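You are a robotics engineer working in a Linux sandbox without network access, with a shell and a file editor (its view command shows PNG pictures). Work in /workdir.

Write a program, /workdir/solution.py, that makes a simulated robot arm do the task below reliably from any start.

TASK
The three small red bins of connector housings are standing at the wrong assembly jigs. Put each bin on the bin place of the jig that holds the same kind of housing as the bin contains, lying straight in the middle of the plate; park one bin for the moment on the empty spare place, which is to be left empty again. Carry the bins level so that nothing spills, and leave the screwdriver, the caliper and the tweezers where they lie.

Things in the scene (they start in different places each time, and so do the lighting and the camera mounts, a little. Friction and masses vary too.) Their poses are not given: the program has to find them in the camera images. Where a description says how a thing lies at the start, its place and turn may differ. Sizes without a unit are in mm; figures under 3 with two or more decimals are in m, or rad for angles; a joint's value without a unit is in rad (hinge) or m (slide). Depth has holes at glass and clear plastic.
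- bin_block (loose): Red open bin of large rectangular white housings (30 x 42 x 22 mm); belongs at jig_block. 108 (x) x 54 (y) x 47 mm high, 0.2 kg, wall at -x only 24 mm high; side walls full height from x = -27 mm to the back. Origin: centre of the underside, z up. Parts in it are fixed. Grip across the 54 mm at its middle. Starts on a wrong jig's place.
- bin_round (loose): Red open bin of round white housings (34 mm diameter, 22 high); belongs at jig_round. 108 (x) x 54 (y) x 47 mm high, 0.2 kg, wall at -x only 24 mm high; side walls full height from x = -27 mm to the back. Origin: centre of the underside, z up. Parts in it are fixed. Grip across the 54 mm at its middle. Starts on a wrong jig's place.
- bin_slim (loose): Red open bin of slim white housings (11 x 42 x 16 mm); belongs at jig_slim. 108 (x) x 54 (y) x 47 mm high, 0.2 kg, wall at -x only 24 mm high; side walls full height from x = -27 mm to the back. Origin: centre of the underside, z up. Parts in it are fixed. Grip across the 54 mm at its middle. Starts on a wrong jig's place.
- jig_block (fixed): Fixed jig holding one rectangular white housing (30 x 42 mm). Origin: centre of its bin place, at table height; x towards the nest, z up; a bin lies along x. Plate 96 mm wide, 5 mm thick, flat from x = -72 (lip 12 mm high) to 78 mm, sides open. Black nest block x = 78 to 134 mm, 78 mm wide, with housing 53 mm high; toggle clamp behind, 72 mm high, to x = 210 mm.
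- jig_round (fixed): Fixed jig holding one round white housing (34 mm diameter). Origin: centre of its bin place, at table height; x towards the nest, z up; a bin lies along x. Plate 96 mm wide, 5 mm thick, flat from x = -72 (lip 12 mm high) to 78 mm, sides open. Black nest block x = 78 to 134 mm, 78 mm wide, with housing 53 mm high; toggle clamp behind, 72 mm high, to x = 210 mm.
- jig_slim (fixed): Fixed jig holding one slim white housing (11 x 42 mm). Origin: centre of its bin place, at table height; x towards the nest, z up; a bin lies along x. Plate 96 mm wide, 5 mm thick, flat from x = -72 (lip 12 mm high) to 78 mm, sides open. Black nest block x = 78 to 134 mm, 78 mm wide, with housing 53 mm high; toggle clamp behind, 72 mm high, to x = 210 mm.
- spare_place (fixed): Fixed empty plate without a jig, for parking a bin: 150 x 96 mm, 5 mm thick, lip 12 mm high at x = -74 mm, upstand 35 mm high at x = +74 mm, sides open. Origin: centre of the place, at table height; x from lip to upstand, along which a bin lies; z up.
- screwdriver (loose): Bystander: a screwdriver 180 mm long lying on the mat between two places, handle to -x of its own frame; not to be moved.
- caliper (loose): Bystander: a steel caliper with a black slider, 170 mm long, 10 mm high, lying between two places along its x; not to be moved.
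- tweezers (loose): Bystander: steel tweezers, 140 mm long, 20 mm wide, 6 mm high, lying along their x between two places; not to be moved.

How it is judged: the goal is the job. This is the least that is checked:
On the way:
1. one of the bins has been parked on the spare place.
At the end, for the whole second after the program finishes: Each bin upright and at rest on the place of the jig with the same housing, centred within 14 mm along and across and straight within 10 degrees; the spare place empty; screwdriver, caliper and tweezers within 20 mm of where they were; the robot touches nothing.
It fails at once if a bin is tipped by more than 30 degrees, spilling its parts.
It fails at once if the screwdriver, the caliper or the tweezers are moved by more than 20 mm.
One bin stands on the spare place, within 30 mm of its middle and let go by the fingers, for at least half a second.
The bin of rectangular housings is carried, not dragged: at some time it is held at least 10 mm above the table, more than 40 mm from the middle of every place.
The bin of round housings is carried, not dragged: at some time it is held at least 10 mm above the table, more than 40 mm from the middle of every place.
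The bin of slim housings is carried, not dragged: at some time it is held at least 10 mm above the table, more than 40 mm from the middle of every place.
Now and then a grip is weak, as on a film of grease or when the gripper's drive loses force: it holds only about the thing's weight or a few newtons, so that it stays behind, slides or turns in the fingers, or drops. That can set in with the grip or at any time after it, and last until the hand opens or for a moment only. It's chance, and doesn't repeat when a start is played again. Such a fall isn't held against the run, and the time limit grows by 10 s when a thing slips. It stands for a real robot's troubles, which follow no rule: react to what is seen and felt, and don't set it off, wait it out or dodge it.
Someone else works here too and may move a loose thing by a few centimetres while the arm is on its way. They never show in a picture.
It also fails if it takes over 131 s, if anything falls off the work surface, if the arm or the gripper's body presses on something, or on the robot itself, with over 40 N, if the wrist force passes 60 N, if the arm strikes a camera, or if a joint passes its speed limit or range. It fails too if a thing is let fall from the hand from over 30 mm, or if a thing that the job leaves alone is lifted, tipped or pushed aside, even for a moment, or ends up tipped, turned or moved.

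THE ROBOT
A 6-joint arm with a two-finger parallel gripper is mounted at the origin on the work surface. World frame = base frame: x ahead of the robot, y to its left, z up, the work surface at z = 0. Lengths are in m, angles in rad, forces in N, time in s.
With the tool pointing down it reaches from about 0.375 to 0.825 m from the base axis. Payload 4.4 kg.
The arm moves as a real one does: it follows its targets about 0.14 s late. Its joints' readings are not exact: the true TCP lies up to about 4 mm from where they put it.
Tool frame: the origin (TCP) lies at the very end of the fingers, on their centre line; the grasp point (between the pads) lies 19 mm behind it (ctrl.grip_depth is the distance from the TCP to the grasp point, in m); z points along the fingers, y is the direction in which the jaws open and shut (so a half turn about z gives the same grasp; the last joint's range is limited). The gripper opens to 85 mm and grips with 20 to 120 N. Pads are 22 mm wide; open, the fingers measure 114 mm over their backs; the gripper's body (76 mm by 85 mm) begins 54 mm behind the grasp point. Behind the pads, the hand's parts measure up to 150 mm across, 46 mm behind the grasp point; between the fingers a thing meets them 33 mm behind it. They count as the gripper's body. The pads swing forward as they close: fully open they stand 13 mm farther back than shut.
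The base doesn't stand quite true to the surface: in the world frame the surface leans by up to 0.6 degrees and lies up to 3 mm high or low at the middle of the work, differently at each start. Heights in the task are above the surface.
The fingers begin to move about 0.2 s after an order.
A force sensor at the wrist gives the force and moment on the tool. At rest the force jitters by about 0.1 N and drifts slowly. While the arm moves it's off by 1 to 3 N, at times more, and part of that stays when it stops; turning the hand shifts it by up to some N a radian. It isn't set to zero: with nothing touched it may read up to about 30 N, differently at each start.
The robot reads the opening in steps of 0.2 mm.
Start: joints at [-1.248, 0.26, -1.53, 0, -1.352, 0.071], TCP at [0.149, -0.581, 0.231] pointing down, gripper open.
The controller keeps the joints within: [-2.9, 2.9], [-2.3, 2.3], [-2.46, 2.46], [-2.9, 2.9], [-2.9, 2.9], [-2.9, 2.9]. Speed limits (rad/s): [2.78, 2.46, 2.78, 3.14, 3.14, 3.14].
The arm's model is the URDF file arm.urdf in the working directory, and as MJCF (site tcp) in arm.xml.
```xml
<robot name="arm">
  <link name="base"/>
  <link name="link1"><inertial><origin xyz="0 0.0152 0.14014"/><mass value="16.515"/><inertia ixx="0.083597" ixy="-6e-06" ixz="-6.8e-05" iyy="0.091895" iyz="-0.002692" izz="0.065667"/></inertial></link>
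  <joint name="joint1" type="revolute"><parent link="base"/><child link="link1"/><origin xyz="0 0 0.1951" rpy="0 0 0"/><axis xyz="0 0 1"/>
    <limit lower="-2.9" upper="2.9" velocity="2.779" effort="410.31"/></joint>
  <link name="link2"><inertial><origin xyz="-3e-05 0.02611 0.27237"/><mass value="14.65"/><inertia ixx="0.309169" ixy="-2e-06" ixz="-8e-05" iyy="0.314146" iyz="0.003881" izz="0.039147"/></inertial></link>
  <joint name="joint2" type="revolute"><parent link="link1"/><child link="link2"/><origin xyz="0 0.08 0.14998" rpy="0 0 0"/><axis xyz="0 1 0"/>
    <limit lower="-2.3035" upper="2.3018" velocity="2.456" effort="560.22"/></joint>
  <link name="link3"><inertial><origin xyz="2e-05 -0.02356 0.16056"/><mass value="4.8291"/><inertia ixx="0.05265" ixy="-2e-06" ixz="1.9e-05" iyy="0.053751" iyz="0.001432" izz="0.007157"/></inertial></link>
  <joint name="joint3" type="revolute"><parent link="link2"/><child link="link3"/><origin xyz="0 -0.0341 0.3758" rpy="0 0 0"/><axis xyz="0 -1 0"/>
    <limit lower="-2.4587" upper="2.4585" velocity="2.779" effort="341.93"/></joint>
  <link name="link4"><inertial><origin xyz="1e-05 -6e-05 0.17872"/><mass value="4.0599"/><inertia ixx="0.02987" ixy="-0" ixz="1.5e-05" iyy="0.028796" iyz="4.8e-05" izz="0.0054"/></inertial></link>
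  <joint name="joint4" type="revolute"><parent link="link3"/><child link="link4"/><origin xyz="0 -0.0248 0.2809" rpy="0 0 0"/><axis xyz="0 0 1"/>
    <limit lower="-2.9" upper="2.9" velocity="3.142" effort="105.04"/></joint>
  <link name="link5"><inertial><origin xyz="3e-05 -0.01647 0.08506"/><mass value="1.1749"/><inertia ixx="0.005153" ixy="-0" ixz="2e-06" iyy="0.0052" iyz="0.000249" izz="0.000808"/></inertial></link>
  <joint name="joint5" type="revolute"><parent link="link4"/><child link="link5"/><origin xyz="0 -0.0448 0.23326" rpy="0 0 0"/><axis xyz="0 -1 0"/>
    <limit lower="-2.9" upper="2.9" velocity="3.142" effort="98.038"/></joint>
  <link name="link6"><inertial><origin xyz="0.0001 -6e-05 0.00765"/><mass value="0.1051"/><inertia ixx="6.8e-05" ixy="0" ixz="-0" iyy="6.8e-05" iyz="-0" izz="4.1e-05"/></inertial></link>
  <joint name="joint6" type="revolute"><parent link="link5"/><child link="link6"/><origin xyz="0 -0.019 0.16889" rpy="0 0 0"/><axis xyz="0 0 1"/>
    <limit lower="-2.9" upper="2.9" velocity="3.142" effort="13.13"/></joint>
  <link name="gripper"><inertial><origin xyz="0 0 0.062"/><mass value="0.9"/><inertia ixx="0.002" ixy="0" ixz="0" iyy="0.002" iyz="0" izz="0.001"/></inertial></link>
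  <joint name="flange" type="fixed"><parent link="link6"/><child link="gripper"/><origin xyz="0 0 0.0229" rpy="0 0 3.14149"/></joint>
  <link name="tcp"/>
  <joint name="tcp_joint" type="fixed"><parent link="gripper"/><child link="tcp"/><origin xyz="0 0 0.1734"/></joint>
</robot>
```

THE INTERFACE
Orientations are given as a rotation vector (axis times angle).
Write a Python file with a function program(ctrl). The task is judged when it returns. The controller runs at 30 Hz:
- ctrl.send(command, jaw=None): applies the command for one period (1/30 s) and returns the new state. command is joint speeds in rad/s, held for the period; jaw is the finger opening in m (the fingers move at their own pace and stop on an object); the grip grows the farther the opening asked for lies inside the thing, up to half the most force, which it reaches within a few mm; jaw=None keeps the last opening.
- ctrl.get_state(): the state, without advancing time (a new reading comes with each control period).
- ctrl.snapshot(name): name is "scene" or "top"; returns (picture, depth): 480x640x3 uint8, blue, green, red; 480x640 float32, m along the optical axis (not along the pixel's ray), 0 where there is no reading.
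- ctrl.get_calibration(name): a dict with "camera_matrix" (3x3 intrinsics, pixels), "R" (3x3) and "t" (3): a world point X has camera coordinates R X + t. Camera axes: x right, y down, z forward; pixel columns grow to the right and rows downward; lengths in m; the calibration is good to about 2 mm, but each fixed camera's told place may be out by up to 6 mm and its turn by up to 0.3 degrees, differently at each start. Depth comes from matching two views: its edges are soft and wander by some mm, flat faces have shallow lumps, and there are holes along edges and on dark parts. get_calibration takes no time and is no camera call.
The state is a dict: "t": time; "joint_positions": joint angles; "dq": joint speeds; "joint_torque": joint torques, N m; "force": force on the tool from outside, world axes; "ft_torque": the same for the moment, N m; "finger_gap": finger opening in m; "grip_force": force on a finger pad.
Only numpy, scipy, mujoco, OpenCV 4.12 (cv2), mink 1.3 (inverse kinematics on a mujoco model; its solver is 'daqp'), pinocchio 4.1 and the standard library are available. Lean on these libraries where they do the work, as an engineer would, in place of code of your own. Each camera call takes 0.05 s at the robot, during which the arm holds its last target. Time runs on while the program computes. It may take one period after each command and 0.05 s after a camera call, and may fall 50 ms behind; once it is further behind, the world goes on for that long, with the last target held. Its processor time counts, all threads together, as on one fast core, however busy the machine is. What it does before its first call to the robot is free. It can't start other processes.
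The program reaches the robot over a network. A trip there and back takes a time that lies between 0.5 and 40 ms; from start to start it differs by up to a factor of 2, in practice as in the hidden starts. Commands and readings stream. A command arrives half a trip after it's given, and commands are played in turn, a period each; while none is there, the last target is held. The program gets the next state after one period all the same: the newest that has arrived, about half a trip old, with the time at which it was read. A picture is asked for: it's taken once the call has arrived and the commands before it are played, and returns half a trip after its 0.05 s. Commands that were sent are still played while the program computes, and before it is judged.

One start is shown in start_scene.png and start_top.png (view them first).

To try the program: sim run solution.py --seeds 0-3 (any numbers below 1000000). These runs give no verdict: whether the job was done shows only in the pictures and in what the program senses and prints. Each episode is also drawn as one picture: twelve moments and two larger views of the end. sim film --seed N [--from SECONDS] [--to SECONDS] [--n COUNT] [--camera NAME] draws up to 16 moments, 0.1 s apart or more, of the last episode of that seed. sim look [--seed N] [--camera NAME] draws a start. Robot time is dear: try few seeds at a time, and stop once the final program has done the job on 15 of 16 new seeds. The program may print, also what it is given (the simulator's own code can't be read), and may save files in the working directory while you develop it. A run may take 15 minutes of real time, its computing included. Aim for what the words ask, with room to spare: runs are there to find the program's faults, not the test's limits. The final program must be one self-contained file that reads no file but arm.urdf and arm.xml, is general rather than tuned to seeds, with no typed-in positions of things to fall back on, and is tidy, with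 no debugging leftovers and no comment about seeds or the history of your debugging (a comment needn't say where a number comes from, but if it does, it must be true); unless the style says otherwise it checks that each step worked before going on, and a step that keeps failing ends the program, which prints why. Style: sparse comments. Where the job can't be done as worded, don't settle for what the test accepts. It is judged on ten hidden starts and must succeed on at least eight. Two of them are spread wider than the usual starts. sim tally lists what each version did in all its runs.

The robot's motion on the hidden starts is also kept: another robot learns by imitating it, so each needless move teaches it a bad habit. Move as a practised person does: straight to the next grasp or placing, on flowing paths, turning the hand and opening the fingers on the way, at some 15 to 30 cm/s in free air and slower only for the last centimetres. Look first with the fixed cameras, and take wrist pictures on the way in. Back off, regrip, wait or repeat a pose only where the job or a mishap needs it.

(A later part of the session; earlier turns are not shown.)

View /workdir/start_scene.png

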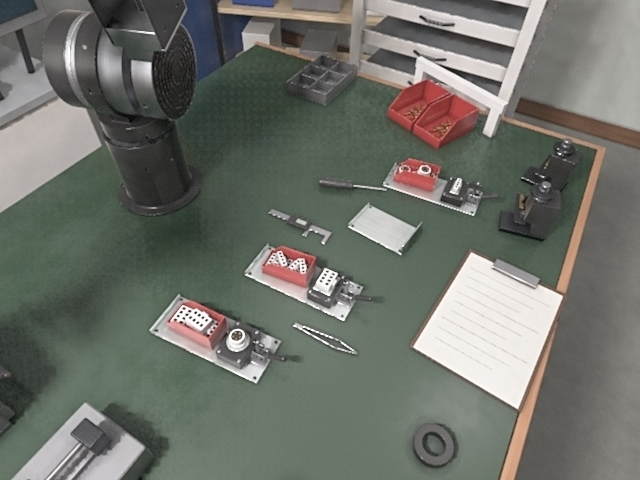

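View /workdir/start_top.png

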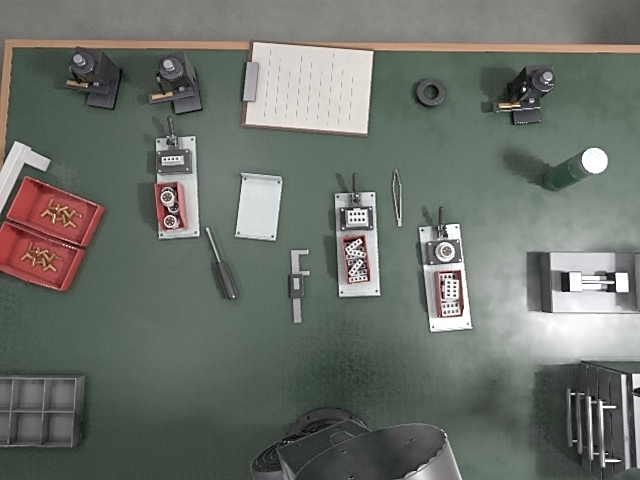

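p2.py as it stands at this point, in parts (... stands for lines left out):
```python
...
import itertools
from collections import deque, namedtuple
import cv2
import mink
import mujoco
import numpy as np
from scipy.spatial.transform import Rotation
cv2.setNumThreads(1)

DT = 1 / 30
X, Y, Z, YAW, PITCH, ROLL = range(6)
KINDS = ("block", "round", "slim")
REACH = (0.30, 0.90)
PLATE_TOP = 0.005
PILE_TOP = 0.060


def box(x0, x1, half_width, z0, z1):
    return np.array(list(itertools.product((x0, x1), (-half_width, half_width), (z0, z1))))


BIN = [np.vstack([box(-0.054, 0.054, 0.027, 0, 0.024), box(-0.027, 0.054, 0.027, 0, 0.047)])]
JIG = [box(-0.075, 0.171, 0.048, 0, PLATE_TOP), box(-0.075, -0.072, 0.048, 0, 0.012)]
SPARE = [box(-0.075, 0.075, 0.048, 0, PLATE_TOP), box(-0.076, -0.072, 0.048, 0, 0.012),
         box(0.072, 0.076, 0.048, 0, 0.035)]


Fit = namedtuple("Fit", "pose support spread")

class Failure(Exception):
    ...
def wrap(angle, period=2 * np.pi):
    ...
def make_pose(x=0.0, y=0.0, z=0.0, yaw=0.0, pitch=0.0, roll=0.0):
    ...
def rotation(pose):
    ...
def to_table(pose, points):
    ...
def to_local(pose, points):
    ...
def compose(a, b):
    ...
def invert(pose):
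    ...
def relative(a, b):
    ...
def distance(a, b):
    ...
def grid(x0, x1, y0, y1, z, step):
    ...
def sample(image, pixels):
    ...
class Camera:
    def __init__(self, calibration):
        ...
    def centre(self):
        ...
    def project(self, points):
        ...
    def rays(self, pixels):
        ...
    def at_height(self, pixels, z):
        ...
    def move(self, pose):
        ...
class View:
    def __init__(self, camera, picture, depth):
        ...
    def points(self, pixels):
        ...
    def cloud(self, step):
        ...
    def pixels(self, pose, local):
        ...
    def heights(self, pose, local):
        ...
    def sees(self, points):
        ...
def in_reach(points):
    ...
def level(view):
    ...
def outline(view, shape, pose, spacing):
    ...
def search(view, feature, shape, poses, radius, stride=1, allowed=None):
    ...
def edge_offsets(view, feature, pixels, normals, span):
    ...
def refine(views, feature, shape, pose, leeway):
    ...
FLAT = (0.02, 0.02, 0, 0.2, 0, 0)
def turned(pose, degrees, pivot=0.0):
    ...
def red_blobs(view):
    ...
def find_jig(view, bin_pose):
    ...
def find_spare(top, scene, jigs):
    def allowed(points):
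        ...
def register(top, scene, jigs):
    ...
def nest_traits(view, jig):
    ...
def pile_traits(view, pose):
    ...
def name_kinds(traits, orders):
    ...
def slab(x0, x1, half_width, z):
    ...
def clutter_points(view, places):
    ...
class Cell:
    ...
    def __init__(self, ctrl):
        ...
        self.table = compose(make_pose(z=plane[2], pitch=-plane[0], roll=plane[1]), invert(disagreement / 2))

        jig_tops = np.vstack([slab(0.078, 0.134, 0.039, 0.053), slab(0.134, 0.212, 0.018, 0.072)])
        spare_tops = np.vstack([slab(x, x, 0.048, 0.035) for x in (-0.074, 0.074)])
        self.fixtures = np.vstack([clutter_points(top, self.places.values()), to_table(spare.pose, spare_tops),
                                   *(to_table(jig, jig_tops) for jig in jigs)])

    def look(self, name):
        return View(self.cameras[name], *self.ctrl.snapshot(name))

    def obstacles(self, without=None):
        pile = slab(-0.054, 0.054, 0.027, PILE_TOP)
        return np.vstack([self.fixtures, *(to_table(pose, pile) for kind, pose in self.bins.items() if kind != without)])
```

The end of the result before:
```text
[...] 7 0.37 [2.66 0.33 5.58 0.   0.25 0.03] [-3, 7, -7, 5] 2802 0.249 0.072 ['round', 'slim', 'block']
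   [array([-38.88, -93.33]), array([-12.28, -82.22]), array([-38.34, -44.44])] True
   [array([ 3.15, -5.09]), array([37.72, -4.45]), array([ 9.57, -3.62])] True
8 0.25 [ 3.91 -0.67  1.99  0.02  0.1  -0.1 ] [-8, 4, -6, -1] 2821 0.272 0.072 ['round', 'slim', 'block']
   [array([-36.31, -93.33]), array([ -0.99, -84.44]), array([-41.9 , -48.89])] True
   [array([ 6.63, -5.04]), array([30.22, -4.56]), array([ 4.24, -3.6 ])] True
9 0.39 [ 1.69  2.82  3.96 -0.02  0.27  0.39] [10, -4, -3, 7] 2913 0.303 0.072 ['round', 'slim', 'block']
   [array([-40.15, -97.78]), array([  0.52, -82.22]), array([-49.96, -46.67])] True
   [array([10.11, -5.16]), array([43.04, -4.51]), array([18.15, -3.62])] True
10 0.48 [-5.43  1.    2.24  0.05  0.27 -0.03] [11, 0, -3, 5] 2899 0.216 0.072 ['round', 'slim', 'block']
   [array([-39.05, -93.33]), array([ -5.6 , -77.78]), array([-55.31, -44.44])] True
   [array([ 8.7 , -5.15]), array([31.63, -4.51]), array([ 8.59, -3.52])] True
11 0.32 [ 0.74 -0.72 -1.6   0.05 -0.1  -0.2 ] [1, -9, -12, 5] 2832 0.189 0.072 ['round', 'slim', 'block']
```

```bash
cd /workdir; cat > m1.py <<'E'


# ---------------------------------------------------------------- motion

class Stroke:
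    """A smooth displacement; strokes that overlap in time add up to one flowing path."""

    def __init__(self, delta, speed, ramp, at_least=0.0, bow=np.zeros(6)):
        self.delta, self.bow, self.start = delta, bow, 0.0
        cruise = max(np.linalg.norm(delta[:3]) / speed, np.abs(delta[3:]).max() / TURN_RATE, 1e-3)
        self.ramp = min(ramp, np.sqrt(ramp * cruise) + 0.05)
        self.duration = max(cruise + self.ramp, 2 * self.ramp, at_least)

    @property
    def end(self):
        return self.start + self.duration

    def progress(self, time):
        def run_up(t):
            inside = np.clip(t, 0, self.ramp)
            return (inside - np.sin(np.pi * inside / self.ramp) * self.ramp / np.pi) / 2 + np.maximum(t - self.ramp, 0)

        t = np.clip(time - self.start, 0, self.duration)
        cruise = self.duration - self.ramp
        return (run_up(t) - run_up(t - cruise)) / cruise

    def along(self, share):
        return np.multiply.outer(share, self.delta) + np.multiply.outer(4 * share * (1 - share), self.bow)


def rise(height, speed=LIFT_SPEED, at_least=0.0):
    return Stroke(make_pose(z=height), speed, 0.35, at_least)


class Arm:
    """Moves the hand frame: at the TCP, z up towards the wrist, y across the jaws."""

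    FLIP = np.diag([1.0, -1.0, -1.0])

    def __init__(self, model, ctrl, table):
        self.ctrl, self.table = ctrl, table
        self.model, self.data = model, mujoco.MjData(model)
        self.state = ctrl.get_state()
        self.target = mink.Configuration(model, np.array(self.state["joint_positions"]))
        self.task = mink.FrameTask("tcp", "site", position_cost=1.0, orientation_cost=0.5)
        self.limits = [mink.ConfigurationLimit(model, min_distance_from_limits=0.02),
                       mink.VelocityLimit(model, {model.joint(j).name: 1.8 for j in range(model.njnt)})]
        tool = self.target.get_transform_frame_to_world("tcp", "site").rotation().as_matrix()
        self.flip = self.FLIP if tool[X, X] > 0 else self.FLIP * (-1, -1, 1)
        self.clock, self.strokes, self.jaw = 0.0, [], JAW_OPEN
        self.goal = self.measured()
        self.forces = deque([self.state["force"]], maxlen=12)

    def measured(self):
        self.data.qpos[:] = self.state["joint_positions"]
        mujoco.mj_kinematics(self.model, self.data)
        tcp = self.data.site("tcp")
        angles = Rotation.from_matrix(tcp.xmat.reshape(3, 3) @ self.flip).as_euler("ZYX")
        return relative(self.table, np.r_[tcp.xpos, angles])

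    def planned(self, time):
        return self.goal - sum(s.delta - s.along(s.progress(time)) for s in self.strokes)

    @property
    def end(self):
        return max([self.clock] + [stroke.end for stroke in self.strokes])

    def add(self, stroke, start=0.0):
        stroke.start = max(start, self.clock)
        self.strokes.append(stroke)
        self.goal = self.goal + stroke.delta
        return stroke

    def step(self):
        self.clock += DT
        self.strokes = [stroke for stroke in self.strokes if stroke.end > self.clock]
        pose = compose(self.table, self.planned(self.clock))
        self.task.set_target(mink.SE3.from_rotation_and_translation(
            mink.SO3.from_matrix(rotation(pose) @ self.flip), pose[:3]))
        speeds = mink.solve_ik(self.target, [self.task], DT, "daqp", damping=1e-6, limits=self.limits)
        self.target.integrate_inplace(speeds, DT)
        self.state = self.ctrl.send(speeds, jaw=self.jaw)
        self.forces.append(self.state["force"])

    def run(self, until, stop=lambda: False):
        """Play the strokes up to a time; returns False if `stop` cut that short."""
        while self.clock < until:
            self.step()
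            if stop():
                return False
        return True

    def wait(self, seconds, stop=lambda: False):
        return self.run(self.clock + seconds, stop)

    def push(self):
        """The force that has come up in the last few periods."""
        return self.forces[-1] - np.median(list(self.forces)[:7], axis=0)

    def freeze(self):
        """Drop the plan and take back what the arm had still to catch up on."""
        self.strokes, self.goal = [], self.measured()

    def brake(self):
        now, soon = self.planned(self.clock), self.planned(self.clock + DT)
        self.strokes, self.goal = [], now
        for share in np.linspace(1, 0, 7)[1:-1]:
            self.goal = self.goal + share * (soon - now)
            self.step()

    def travel(self, goal, obstacles, load, lowest):
        """Plan an arch from the last goal to a new one, clear of the obstacles and never below `lowest`.

        load lists the boxes (half length, half width, underside) that move with the hand.
        Returns the time at which the hand is over the goal.
        """
        start = self.goal
        delta = (goal - start) * (1, 1, 0, 1, 1, 1)
        shares = np.linspace(0, 1, 81)
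        across = Stroke(delta, TRAVEL_SPEED, 0.5, bow=outward_bow(start, goal, shares))
        floor = np.maximum(clearance(start + across.along(shares), obstacles, load), lowest)
        length = max(distance(start, goal), 1e-6)

        def add_when_clear(stroke, earliest):
            self.add(stroke, earliest)
            while stroke.start < self.clock + 10:
                times = np.arange(across.start, across.end, DT)
                share = across.progress(times)
                between = np.minimum(share, 1 - share) * length > 0.003
                if np.all((self.planned(times)[..., Z] >= np.interp(share, shares, floor) - 1e-4)[between]):
                    break
                stroke.start += DT
            return stroke

        cruise = max(floor.max() + ROUNDING, start[Z])
        hover = floor[-1] + ROUNDING
        self.add(rise(cruise - start[Z]), self.end - 0.2)
        add_when_clear(across, self.clock)
        descent = across.start
        if cruise > hover + 0.04:
            descent = add_when_clear(rise(hover - cruise, 0.12), across.end - 0.5 - (cruise - hover) / 0.12).end - 0.35
        add_when_clear(rise(goal[Z] - self.goal[Z]), max(descent, across.end - 0.45))
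        return across.end - 0.15


def outward_bow(start, goal, shares):
    """The bulge that keeps a straight path from cutting in too near the base."""
    line = start[:2] + np.outer(shares[1:-1], (goal - start)[:2])
    nearest = min(NEAREST_PASS, np.hypot(*start[:2]), np.hypot(*goal[:2]))
    lack = (nearest - np.linalg.norm(line, axis=1)) / (4 * shares * (1 - shares))[1:-1]
    middle = line.mean(0)
    return make_pose(*(middle / np.linalg.norm(middle) * max(lack.max(), 0)))


def clearance(path, obstacles, load):
    """The least safe height of the hand at each pose of a path."""
    low, high = path[:, :2].min(0) - 0.13, path[:, :2].max(0) + 0.13
    points = obstacles[np.all((obstacles[:, :2] > low) & (obstacles[:, :2] < high), axis=1)]
    dx, dy = points[:, X] - path[:, X, None], points[:, Y] - path[:, Y, None]
    cos, sin = np.cos(path[:, YAW, None]), np.sin(path[:, YAW, None])
    along, across = np.abs(cos * dx + sin * dy), np.abs(cos * dy - sin * dx)
    return np.max([np.where((along < a + MARGIN) & (across < b + MARGIN), points[:, Z] + MARGIN - underside, 0)
                   .max(1, initial=0) for a, b, underside in load], axis=0)


# ---------------------------------------------------------------- the job

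class Sorter:
    def __init__(self, model, ctrl):
        self.cell = Cell(ctrl)
        self.arm = Arm(model, ctrl, self.cell.table)
        self.cell.ignore_hand(self.arm.goal)

    def say(self, text):
        print(f"{self.arm.state['t']:5.1f} s  {text}")

    def pick(self, kind):
        arm, cell = self.arm, self.cell
        arm.jaw = JAW_OPEN
        goal = compose(cell.bins[kind], make_pose(z=GRIP_HEIGHT))
        arm.run(arm.travel(goal, cell.obstacles(), HAND, 0.10))
        for name in ("scene", "top"):
            v = cell.look(name)
            fit = refine([v], "bin", BIN, search(v, "bin", BIN, turned(cell.bins[kind], range(-12, 13, 6)), 24), FLAT)
            print("  pre", name, (fit.pose - cell.bins[kind]) * S, round(fit.support, 2), fit.spread * S)
        arm.run(arm.end + 0.05)
        arm.jaw = JAW_GRIP
        arm.wait(1.5, lambda: arm.state["grip_force"] > 30)
        for name in ("scene", "top"):
            fit = refine([cell.look(name)], "bin", BIN, cell.bins[kind], FLAT)
            print("  held", name, relative(arm.measured(), fit.pose) * S, round(fit.support, 2), fit.spread * S)

    def put(self, kind, place):
        arm, cell = self.arm, self.cell
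        goal = compose(cell.places[place], make_pose(z=PLATE_TOP + GRIP_HEIGHT + 0.006))
        arm.run(arm.travel(goal, cell.obstacles(kind), HAND + [(0.054, 0.027, -GRIP_HEIGHT)], 0.04 + GRIP_HEIGHT))
        for name in ("scene", "top"):
            v = cell.look(name)
            arm.step()
            fit = refine([v], "bin", BIN, compose(arm.measured(), make_pose(z=-GRIP_HEIGHT)), (0.01, 0.004, 0.01, 0.02, 0.2, 0))
            print("  over", name, relative(arm.measured(), fit.pose) * S, round(fit.support, 2), fit.spread * S)
        arm.add(Stroke(make_pose(z=-0.02), 0.02, 0.1), arm.end - 0.15)
        print("  touch", not arm.run(arm.end, lambda: arm.push()[Z] > 4), arm.measured() * S, arm.state["t"])
        arm.freeze()
        arm.jaw = JAW_OPEN
        arm.wait(1.5, lambda: arm.state["finger_gap"] > 0.07)
        cell.bins[kind] = cell.places[place] + make_pose(z=PLATE_TOP)

    def run(self):
        cell = self.cell
        kind, place = "block", "spare"
        start = {k: min(cell.places, key=lambda p: distance(cell.places[p], cell.bins[k])) for k in KINDS}
        for _ in range(4):
            self.say(f"{kind} -> {place}")
            self.pick(kind)
            self.put(kind, place)
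            kind = place = start[kind]
        self.arm.add(rise(0.12))
        self.arm.run(self.arm.end + 0.2)
        views = [cell.look("top"), cell.look("scene")]
        for k in KINDS:
            fit = refine(views, "bin", BIN, cell.bins[k], FLAT)
            print(k, relative(cell.places[k], fit.pose) * S, fit.support)


S = np.array([1000, 1000, 1000, 57.3, 57.3, 57.3])
np.set_printoptions(precision=1, suppress=True, linewidth=200)


def program(ctrl):
    model = mujoco.MjModel.from_xml_path("arm.xml")
    try:
        Sorter(model, ctrl).run()
    except Failure as failure:
        print(f"Stopped: {failure}")
E
python3 - <<'E'
s=open('p2.py').read()
s=s.replace('PILE_TOP = 0.060\n','''PILE_TOP = 0.060

TRAVEL_SPEED, LIFT_SPEED, TURN_RATE = 0.28, 0.18, 1.2
NEAREST_PASS = 0.39
MARGIN, ROUNDING = 0.014, 0.012
JAW_OPEN, JAW_GRIP = 0.085, 0.046
GRIP_HEIGHT = 0.015  # of the TCP above the bin's underside
HAND = [(0.012, 0.057, 0.0), (0.040, 0.075, 0.050), (0.060, 0.075, 0.170)]
''')
s=s.replace('''    def look(self, name):''','''    def ignore_hand(self, hand):
        self.fixtures = self.fixtures[np.linalg.norm(self.fixtures - hand[:3] - (0, 0, 0.09), axis=1) > 0.11]

    def look(self, name):''')
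open('p2.py','w').write(s)
E
cat > rec.py <<'E'


_program = program
def program(ctrl):
    import pickle, os, time
    log = dict(states=[], pics=[], cal={n: ctrl.get_calibration(n) for n in ("top", "scene")})
    class R:
        grip_depth = ctrl.grip_depth
        def send(s, c, jaw=None):
            st = ctrl.send(c, jaw=jaw); log["states"].append(dict(st, cmd=np.array(c), jaw=jaw)); return st
        def get_state(s): return ctrl.get_state()
        def get_calibration(s, n): return ctrl.get_calibration(n)
        def snapshot(s, n):
            r = ctrl.snapshot(n); log["pics"].append((n, len(log["states"]), ctrl.get_state(), r)); return r
    try:
        _program(R())
    finally:
        k = len(os.listdir("logs")); print("log", k)
        pickle.dump(log, open(f"logs/{k}.pkl", "wb"))
E
mkdir -p logs; cat p2.py m1.py rec.py > dev.py; sim run dev.py --seeds 0-0
```

```text
seed 0: stopped at 8.62 s: the force at the wrist passed 60 N (8.62 s, 0.23 s of it while the program computed)
  peaks (forces smoothed over 0.04 s; joint_speed as a share of its limit): {'wrist_N': 62.32, 'joint_speed': 0.26}
  printed:
      0.3 s  block -> spare
      pre scene [-1.3 -0.6 -0.  -0.6  0.   0. ] 0.81 [1.1 1.2 0.  2.1 0.  0. ]
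      pre top [ 1.   1.2 -0.  -0.1  0.   0. ] 0.55 [0.7 1.  0.  1.4 0.  0. ]
      held scene [ -1.4  -2.7 -16.2   0.9   0.1  -0.1] 0.68 [1.1 1.4 0.  2.3 0.  0. ]
      held top [  0.1   1.9 -16.2  -1.7   0.1  -0.1] 0.55 [0.7 1.  0.  1.3 0.  0. ]
      over scene [-0.3  3.6  0.7 -0.   0.7 -0. ] 0.12 [7.5 3.4 5.1 1.1 3.9 0. ]
      over top [ -0.2   1.9 -14.6  -0.2   0.1  -0. ] 0.23 [ 1.6  1.2  9.9  1.1 11.4  0. ]
      touch True [513.9   4.8  22.5  -5.5   0.4  -0.1] 8.5583
    log 0
seed 0 drawn, picture: /workdir/pics/film_13_0.png
1 run
```

```bash
cd /workdir; cat > lg.py <<'E'
import pickle,sys,numpy as np,mujoco,cv2
np.set_printoptions(precision=1,suppress=True,linewidth=200)
L=pickle.load(open(f'logs/{sys.argv[1]}.pkl','rb'));a,b=float(sys.argv[2]),float(sys.argv[3]);k=int(sys.argv[4]) if len(sys.argv)>4 else 1
m=mujoco.MjModel.from_xml_path('arm.xml');d=mujoco.MjData(m)
def fk(q): d.qpos[:]=q;mujoco.mj_kinematics(m,d);return d.site('tcp').xpos.copy()*1000
q=L['states'][0]['joint_positions'].copy()
for i,s in enumerate(L['states']):
    q=q+s['cmd']/30
    for p in L['pics']:
        if p[1]==i and a<=s['t']<=b: print('   pic',p[0],p[2]['t'])
    if a<=s['t']<=b and i%k==0: print(f"{s['t']:.3f}",fk(q),fk(s['joint_positions']),s['force'],s['ft_torque']*100,round(s['finger_gap']*1000,1),round(s['grip_force'],1),s['jaw'])
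E
python3 lg.py 0 0 7.5 3; python3 lg.py 0 7.5 9; python3 -c "
import pickle,cv2,numpy as np
L=pickle.load(open('logs/0.pkl','rb'));I=[p[3][0] for p in L['pics'][2:8]]
cv2.imwrite('pics/a.png',np.vstack([np.hstack(I[0::2]),np.hstack(I[1::2])]))"
```

View /workdir/pics/a.png

```text
   pic top 0.0583
   pic scene 0.1167
0.383 [ 149.4 -580.7  230.7] [ 149.4 -580.8  230.7] [  3.4   6.5 -10.9] [22.4 -0.3  6.2] 85.3 0.0 0.085
0.483 [ 150.6 -578.9  230.7] [ 149.4 -580.8  230.7] [  3.4   6.4 -11. ] [21.3 -0.9  6.7] 85.3 0.0 0.085
0.583 [ 155.4 -571.5  230.8] [ 149.5 -580.8  231.1] [  2.8   6.2 -11.2] [20.6  1.7  7. ] 85.0 0.0 0.085
0.683 [ 164.8 -556.7  230.9] [ 152.2 -576.8  231.4] [  2.1   5.8 -10.7] [16.3  3.6  6.9] 85.0 0.0 0.085
0.783 [ 178.2 -535.3  231. ] [ 159.9 -564.   229.9] [  2.1   5.8 -10.9] [16.1  2.4  6.8] 85.0 0.0 0.085
0.883 [ 193.  -510.7  231.2] [ 171.7 -544.1  229.4] [  2.2   5.7 -11.5] [17.4  1.7  5.7] 85.0 0.0 0.085
0.983 [ 207.6 -485.7  231.4] [ 186.1 -520.5  231. ] [  2.3   6.  -11.7] [20.2  0.4  5.2] 85.0 0.0 0.085
1.083 [ 221.8 -460.6  231.6] [ 201.1 -495.7  233.1] [  2.6   7.3 -10.6] [20.3  0.8  5.4] 85.0 0.0 0.085
1.183 [ 235.6 -435.4  231.9] [ 215.6 -470.8  234.5] [  2.8   6.4 -10.8] [22.   1.8  6. ] 85.0 0.0 0.085
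1.283 [ 248.9 -410.1  232.1] [ 229.5 -445.8  234.9] [  1.6   6.7 -10.7] [20.8  2.8  6. ] 85.0 0.0 0.085
1.383 [ 261.8 -384.7  232.3] [ 243.  -420.9  234.8] [  2.6   7.6 -11. ] [21.4  3.4  5.9] 85.0 0.0 0.085
1.483 [ 274.3 -359.1  232.5] [ 256.5 -396.2  234.7] [  2.2   6.8 -10.6] [20.5  4.   5.6] 85.0 0.0 0.085
1.583 [ 286.3 -333.4  232.7] [ 269.9 -371.7  234.9] [  1.8   7.1 -10.7] [20.2  4.2  6.3] 85.0 0.0 0.085
1.683 [ 298.  -307.6  232.9] [ 282.9 -346.9  235.2] [  1.5   6.3 -11.1] [19.   3.5  6.3] 85.0 0.0 0.085
1.783 [ 309.2 -281.7  233.2] [ 294.7 -321.1  235.5] [  0.3   6.9 -11.2] [19.9  5.5  4.7] 85.0 0.0 0.085
1.883 [ 320.  -255.6  233.4] [ 306.2 -295.2  235.7] [  1.6   6.3 -11.2] [19.   6.8  5. ] 85.0 0.0 0.085
1.983 [ 330.3 -229.5  233.6] [ 317.3 -269.2  235.9] [  1.1   6.1 -10.9] [17.7  6.6  5.2] 85.0 0.0 0.085
2.083 [ 340.3 -203.2  233.8] [ 327.9 -243.1  236.2] [  0.7   6.3 -11.1] [17.9  6.7  5.8] 85.0 0.0 0.085
2.183 [ 349.8 -176.8  234. ] [ 338.3 -216.6  236.4] [  0.1   6.5 -11.3] [17.1  7.1  5.7] 85.0 0.0 0.085
2.283 [ 358.9 -150.3  234.3] [ 348.2 -190.   236.6] [  1.2   7.1 -10.7] [18.2  8.2  6. ] 85.0 0.0 0.085
2.383 [ 367.5 -123.6  234.5] [ 357.7 -163.4  236.8] [ -0.1   5.8 -11.5] [15.9  9.3  4.8] 85.0 0.0 0.085
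2.483 [375.8 -96.8 234.7] [ 366.7 -136.6  237.1] [ -0.1   5.9 -11.3] [15.3  9.   5.4] 85.0 0.0 0.085
2.583 [383.6 -70.  235. ] [ 375.1 -109.7  237.2] [  0.    6.  -10.9] [14.6  8.1  5.4] 85.0 0.0 0.085
2.683 [391.  -43.  235.2] [382.  -82.5 237.2] [ -0.1   5.9 -11.4] [12.9  8.6  4.7] 85.0 0.0 0.085
2.783 [398.  -15.8 235.4] [386.7 -55.3 236.1] [  0.4   6.  -12. ] [13.8 10.9  4.9] 85.0 0.0 0.085
2.883 [404.5  11.4 235.7] [391.6 -28.4 235.5] [ -0.4   5.1 -10.9] [12.6  9.7  4.6] 85.0 0.0 0.085
2.983 [410.6  38.8 235.9] [397.4  -1.6 235.9] [ -0.6   5.  -10.6] [11.  10.1  4.1] 85.0 0.0 0.085
3.083 [416.3  66.3 236. ] [403.7  25.4 236.3] [ -0.2   6.4 -10.4] [11.3  9.3  4.5] 85.0 0.0 0.085
3.183 [421.6  93.9 233.6] [409.6  52.5 236.3] [ -1.1   5.  -11.2] [ 9.4 10.3  3.5] 85.0 0.0 0.085
3.283 [426.4 121.7 226.3] [415.6  80.  235.4] [ -0.7   5.  -10.8] [ 9.  10.5  4.4] 85.0 0.0 0.085
3.383 [430.8 149.6 215.2] [421.5 107.7 231.1] [ -1.3   5.  -10.8] [10.4 10.2  3.6] 85.0 0.0 0.085
3.483 [434.8 177.7 203.4] [426.3 135.5 222.1] [ -1.2   5.8 -10.9] [ 9.  11.5  3.9] 85.0 0.0 0.085
3.583 [438.3 205.8 191.6] [429.9 163.  210.2] [ -1.4   4.8 -11. ] [ 6.9 11.1  4.1] 85.0 0.0 0.085
3.683 [441.5 234.1 179.9] [433.2 190.7 197.9] [ -1.5   4.5 -10.8] [ 8.1 11.9  3.6] 85.0 0.0 0.085
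3.783 [444.2 262.6 168.1] [436.5 218.7 186.1] [ -1.6   4.3 -10.3] [ 6.8 10.6  3.6] 85.0 0.0 0.085
3.883 [446.5 291.1 156.4] [439.5 246.9 174.5] [ -1.1   4.3 -11.1] [5.4 9.9 3.6] 85.0 0.0 0.085
3.983 [448.3 319.8 144.6] [442.1 275.2 163. ] [ -2.6   4.5 -10.3] [ 7.  10.9  4.6] 85.0 0.0 0.085
4.083 [449.7 348.4 133. ] [444.3 303.7 151.5] [ -1.7   3.3 -10.8] [ 3.6 10.1  3. ] 85.0 0.0 0.085
4.183 [450.7 374.3 123.6] [446.  332.1 140. ] [ -1.8   3.1 -10.9] [ 5.  10.4  2.8] 85.0 0.0 0.085
4.283 [451.2 393.1 116.5] [447.  359.  129.1] [ -2.2   4.3 -11.1] [ 6.9 10.2  2.5] 85.0 0.0 0.085
4.383 [451.3 403.2 106.1] [447.8 381.  119.6] [ -3.3   5.  -11.1] [ 8.2 10.6  4.5] 85.0 0.0 0.085
   pic scene 4.45
   pic top 4.5083
4.608 [451.3 406.3  89.9] [448.9 400.2 103.8] [ -2.7   3.5 -11. ] [ 1.3 14.3  2.6] 85.0 0.0 0.085
4.708 [451.3 406.5  71.9] [452.6 404.8 100.1] [-2.5  3.2 -9.9] [ 1.9 11.9  2.7] 85.0 0.0 0.085
4.808 [451.3 406.7  54. ] [456.3 409.8  89.3] [ -2.4   3.3 -10.2] [ 2.9 11.8  3.3] 85.0 0.0 0.085
4.908 [451.2 406.9  38.1] [457.6 411.7  70.7] [ -1.6   3.8 -10.5] [ 2.7 11.3  3.9] 85.0 0.0 0.085
5.008 [451.2 407.   28.9] [455.5 409.9  49.3] [ -1.6   3.5 -11.3] [ 2.6 10.9  4.1] 85.0 0.0 0.085
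5.108 [451.2 407.   26.6] [451.9 406.7  32. ] [ -3.1   3.5 -12.4] [ 2.3 11.8  3.4] 85.0 0.0 0.085
5.208 [451.2 407.   26.6] [450.2 405.3  24.5] [ -2.6   3.1 -11.8] [ 0.7 12.2  2.3] 85.0 0.0 0.085
5.308 [451.2 407.   26.6] [450.5 406.   24.2] [ -2.2   3.6 -11. ] [3.  8.9 3.3] 85.0 0.0 0.046
5.408 [451.2 407.   26.6] [450.9 406.5  24.9] [ -2.4   3.8 -11.1] [ 2.  10.3  3.4] 85.0 0.0 0.046
5.508 [451.2 407.   26.6] [451.4 407.   26.3] [ -2.4   3.4 -10.9] [ 2.1 10.4  2.8] 73.9 0.0 0.046
5.608 [451.2 407.   26.6] [451.8 407.4  27.3] [ -2.3   3.8 -10.8] [ 2.1 10.6  2.8] 59.7 0.0 0.046
   pic scene 5.7417
   pic top 5.8
5.833 [451.2 407.   26.6] [452.1 407.7  27.9] [ -2.3   3.6 -12.9] [ 2.  11.5  3.1] 53.1 63.0 0.046
5.933 [451.2 406.9  29.2] [452.1 407.7  27.9] [ -2.2   3.7 -12.9] [ 1.3 10.3  2.3] 53.1 63.0 0.046
6.033 [451.2 406.9  38.9] [452.2 407.9  28.3] [ -2.3   3.5 -13.4] [-0.1 11.1  3.8] 53.1 63.0 0.046
6.133 [451.4 405.8  55.1] [451.  406.7  32.5] [ -2.6   3.6 -13.8] [ 1.6 10.1  2.4] 53.1 63.1 0.046
6.233 [452.3 399.8  73. ] [448.3 403.9  43.9] [ -3.    3.2 -13.7] [ 1.5 10.6  3.3] 53.1 63.1 0.046
6.333 [454.4 385.8  90.7] [447.9 402.3  62.8] [ -3.6   3.7 -12.9] [ 7.2 16.5  3.2] 53.1 63.1 0.046
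6.433 [457.8 363.9 104.5] [453.3 397.1  86.3] [ -2.9   4.9 -12.8] [13.7 12.7  3.4] 53.1 63.1 0.046
6.533 [461.8 337.  110.9] [459.6 381.7 106.1] [ -3.1   4.1 -11.7] [11.1 10.6  4. ] 53.1 63.1 0.046
6.633 [466.1 309.3 111.7] [464.4 356.9 117.3] [ -2.4   4.1 -12. ] [ 4.5 12.8  3.9] 53.1 63.1 0.046
6.733 [470.3 281.6 111.4] [468.3 328.3 121. ] [ -2.5   3.4 -12.2] [ 1.5 11.2  4. ] 53.1 63.1 0.046
6.833 [474.5 254.  111.1] [471.  298.6 120.6] [ -1.9   3.3 -12.4] [ 0.8 12.   3.9] 53.1 63.1 0.046
6.933 [478.7 226.3 110.9] [473.7 269.3 119.1] [ -3.1   3.4 -12.2] [-1.9 20.1  3.2] 53.1 63.1 0.046
7.033 [482.9 198.6 110.6] [477.8 241.7 118. ] [ -1.8   3.3 -12.6] [2.9 9.9 3.6] 53.1 63.1 0.046
7.133 [487.1 170.9 110.4] [482.2 213.9 117.6] [ -2.7   4.2 -12.1] [ 3.5 11.2  3.3] 53.1 63.1 0.046
7.233 [491.3 143.2 110.1] [486.7 186.1 117.5] [ -2.3   4.9 -13. ] [ 3.2 11.1  3.7] 53.1 63.1 0.046
7.333 [495.6 115.6 109.9] [491.2 158.3 117.4] [ -1.9   3.7 -12.9] [ 3.4 12.3  5.1] 53.1 63.1 0.046
7.433 [499.8  87.9 109.6] [495.6 130.5 117.2] [ -2.4   4.5 -12.7] [2.1 9.7 2.8] 53.1 63.1 0.046
7.500 [502.6  69.4 109.4] [498.6 111.9 117. ] [ -2.3   4.3 -12.5] [ 2.6 10.9  4.3] 53.1 63.1 0.046
7.533 [504.   60.3 109.4] [500.  102.7 116.9] [ -2.    4.5 -12.9] [ 3.3 11.4  3.1] 53.1 63.1 0.046
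7.567 [505.3  51.3 109.2] [501.5  93.4 116.8] [ -2.    4.3 -13.4] [ 4.  11.4  3.5] 53.1 63.1 0.046
7.600 [506.6  42.9 108.9] [502.9  84.1 116.7] [ -2.1   4.2 -13.3] [ 3.1 11.1  2.8] 53.1 63.1 0.046
7.633 [507.8  35.  108.2] [504.4  74.9 116.7] [ -2.2   4.1 -12.9] [3.5 8.7 2.7] 53.1 63.1 0.046
7.667 [508.9  27.9 106.8] [505.6  65.8 116.6] [ -2.6   4.1 -13.5] [ 2.1 10.7  4.2] 53.1 63.1 0.046
7.700 [509.9  21.7 104.6] [506.7  56.9 116.6] [ -2.1   4.1 -13.4] [0.7 8.9 3.3] 53.1 63.1 0.046
7.733 [510.7  16.4 101.6] [507.9  48.4 116.6] [ -2.5   4.2 -12.3] [-1.6 10.8  3.9] 53.1 63.1 0.046
7.767 [511.4  12.1  97.6] [509.3  40.5 116.3] [ -2.4   3.8 -12.3] [-2.6 10.3  3.3] 53.1 63.1 0.046
7.800 [511.9   8.7  92.9] [510.7  33.2 115.5] [ -2.    3.7 -12. ] [-5.  13.   3.7] 53.1 63.1 0.046
7.833 [512.2   6.3  87.5] [512.   26.8 114.1] [ -2.1   3.6 -11.9] [-4.7 13.9  3.1] 53.1 63.1 0.046
7.867 [512.5   4.6  81.7] [513.5  21.2 112.1] [ -2.2   3.3 -11.6] [-6.2 15.   2.9] 53.1 63.1 0.046
   pic scene 7.9333
7.967 [512.6   3.6  75.7] [518.3  10.2 101.3] [ -1.2   3.2 -12.2] [-4.8  3.5  3.5] 53.1 63.1 0.046
   pic top 8.025
8.058 [512.7   3.2  69.7] [516.7   6.4  87.6] [ -1.5   3.9 -13.3] [-2.3  6.7  3.4] 53.1 63.1 0.046
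8.092 [512.7   3.1  63.7] [515.3   6.   82.7] [ -2.4   4.3 -12.8] [ 2.8 12.8  3.4] 53.1 63.1 0.046
8.125 [512.7   3.1  57.7] [514.2   5.8  78.2] [ -3.1   4.2 -12.6] [ 3.9 17.1  4. ] 53.1 63.1 0.046
8.158 [512.7   3.2  51.9] [513.8   5.7  73.8] [ -2.9   3.9 -12.6] [ 2.2 15.1  3.1] 53.1 63.1 0.046
8.192 [512.7   3.2  46.4] [513.9   5.5  69.3] [ -2.3   4.5 -12.3] [ 3.5 11.6  4.3] 53.1 63.1 0.046
8.225 [512.7   3.3  41.4] [514.2   5.4  64.6] [ -2.3   4.4 -12. ] [4.  9.7 3. ] 53.1 63.1 0.046
8.258 [512.7   3.3  37.3] [514.2   5.3  59.7] [ -1.5   3.8 -12.5] [3.7 8.9 3.5] 53.1 63.1 0.046
8.292 [512.7   3.3  34. ] [514.1   5.2  54.6] [ -1.5   4.  -12.8] [2.5 9.8 3.8] 53.1 63.1 0.046
8.325 [512.7   3.4  31.6] [513.8   5.1  49.4] [ -2.    3.2 -12.3] [ 3.7 10.2  3.9] 53.1 63.1 0.046
8.358 [512.7   3.4  29.9] [513.3   5.   44.3] [ -2.2   3.2 -12.9] [4.2 8.7 2.8] 53.1 63.1 0.046
8.392 [512.7   3.4  28.6] [512.6   4.9  39.5] [ -2.1   4.1 -12.8] [4.5 9.5 3.2] 53.1 63.1 0.046
8.425 [512.7   3.4  27.6] [511.9   4.7  35.2] [ -2.2   3.9 -13. ] [ 3.5 10.5  3.8] 53.1 63.1 0.046
8.458 [512.7   3.4  26.9] [511.2   4.4  31.5] [ -2.5   4.1 -13.3] [ 3.4 11.1  3.4] 53.1 63.1 0.046
8.492 [512.7   3.4  26.2] [510.6   4.2  28.6] [ -2.4   4.2 -13.3] [ 3.1 11.7  3.3] 53.1 63.1 0.046
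8.525 [512.7   3.4  25.5] [510.4   4.   26.6] [ -2.4   4.4 -13.7] [ 3.3 12.   3.8] 53.1 63.1 0.046
8.558 [512.7   3.4  24.9] [510.5   3.9  25.3] [-6.6  4.7  1.9] [14.9 23.8  4.8] 53.1 64.7 0.046
8.592 [510.5   3.9  25.3] [510.7   3.8  25. ] [-17.7  12.   70.5] [161.1 206.6   4.7] 53.1 72.6 0.085
```

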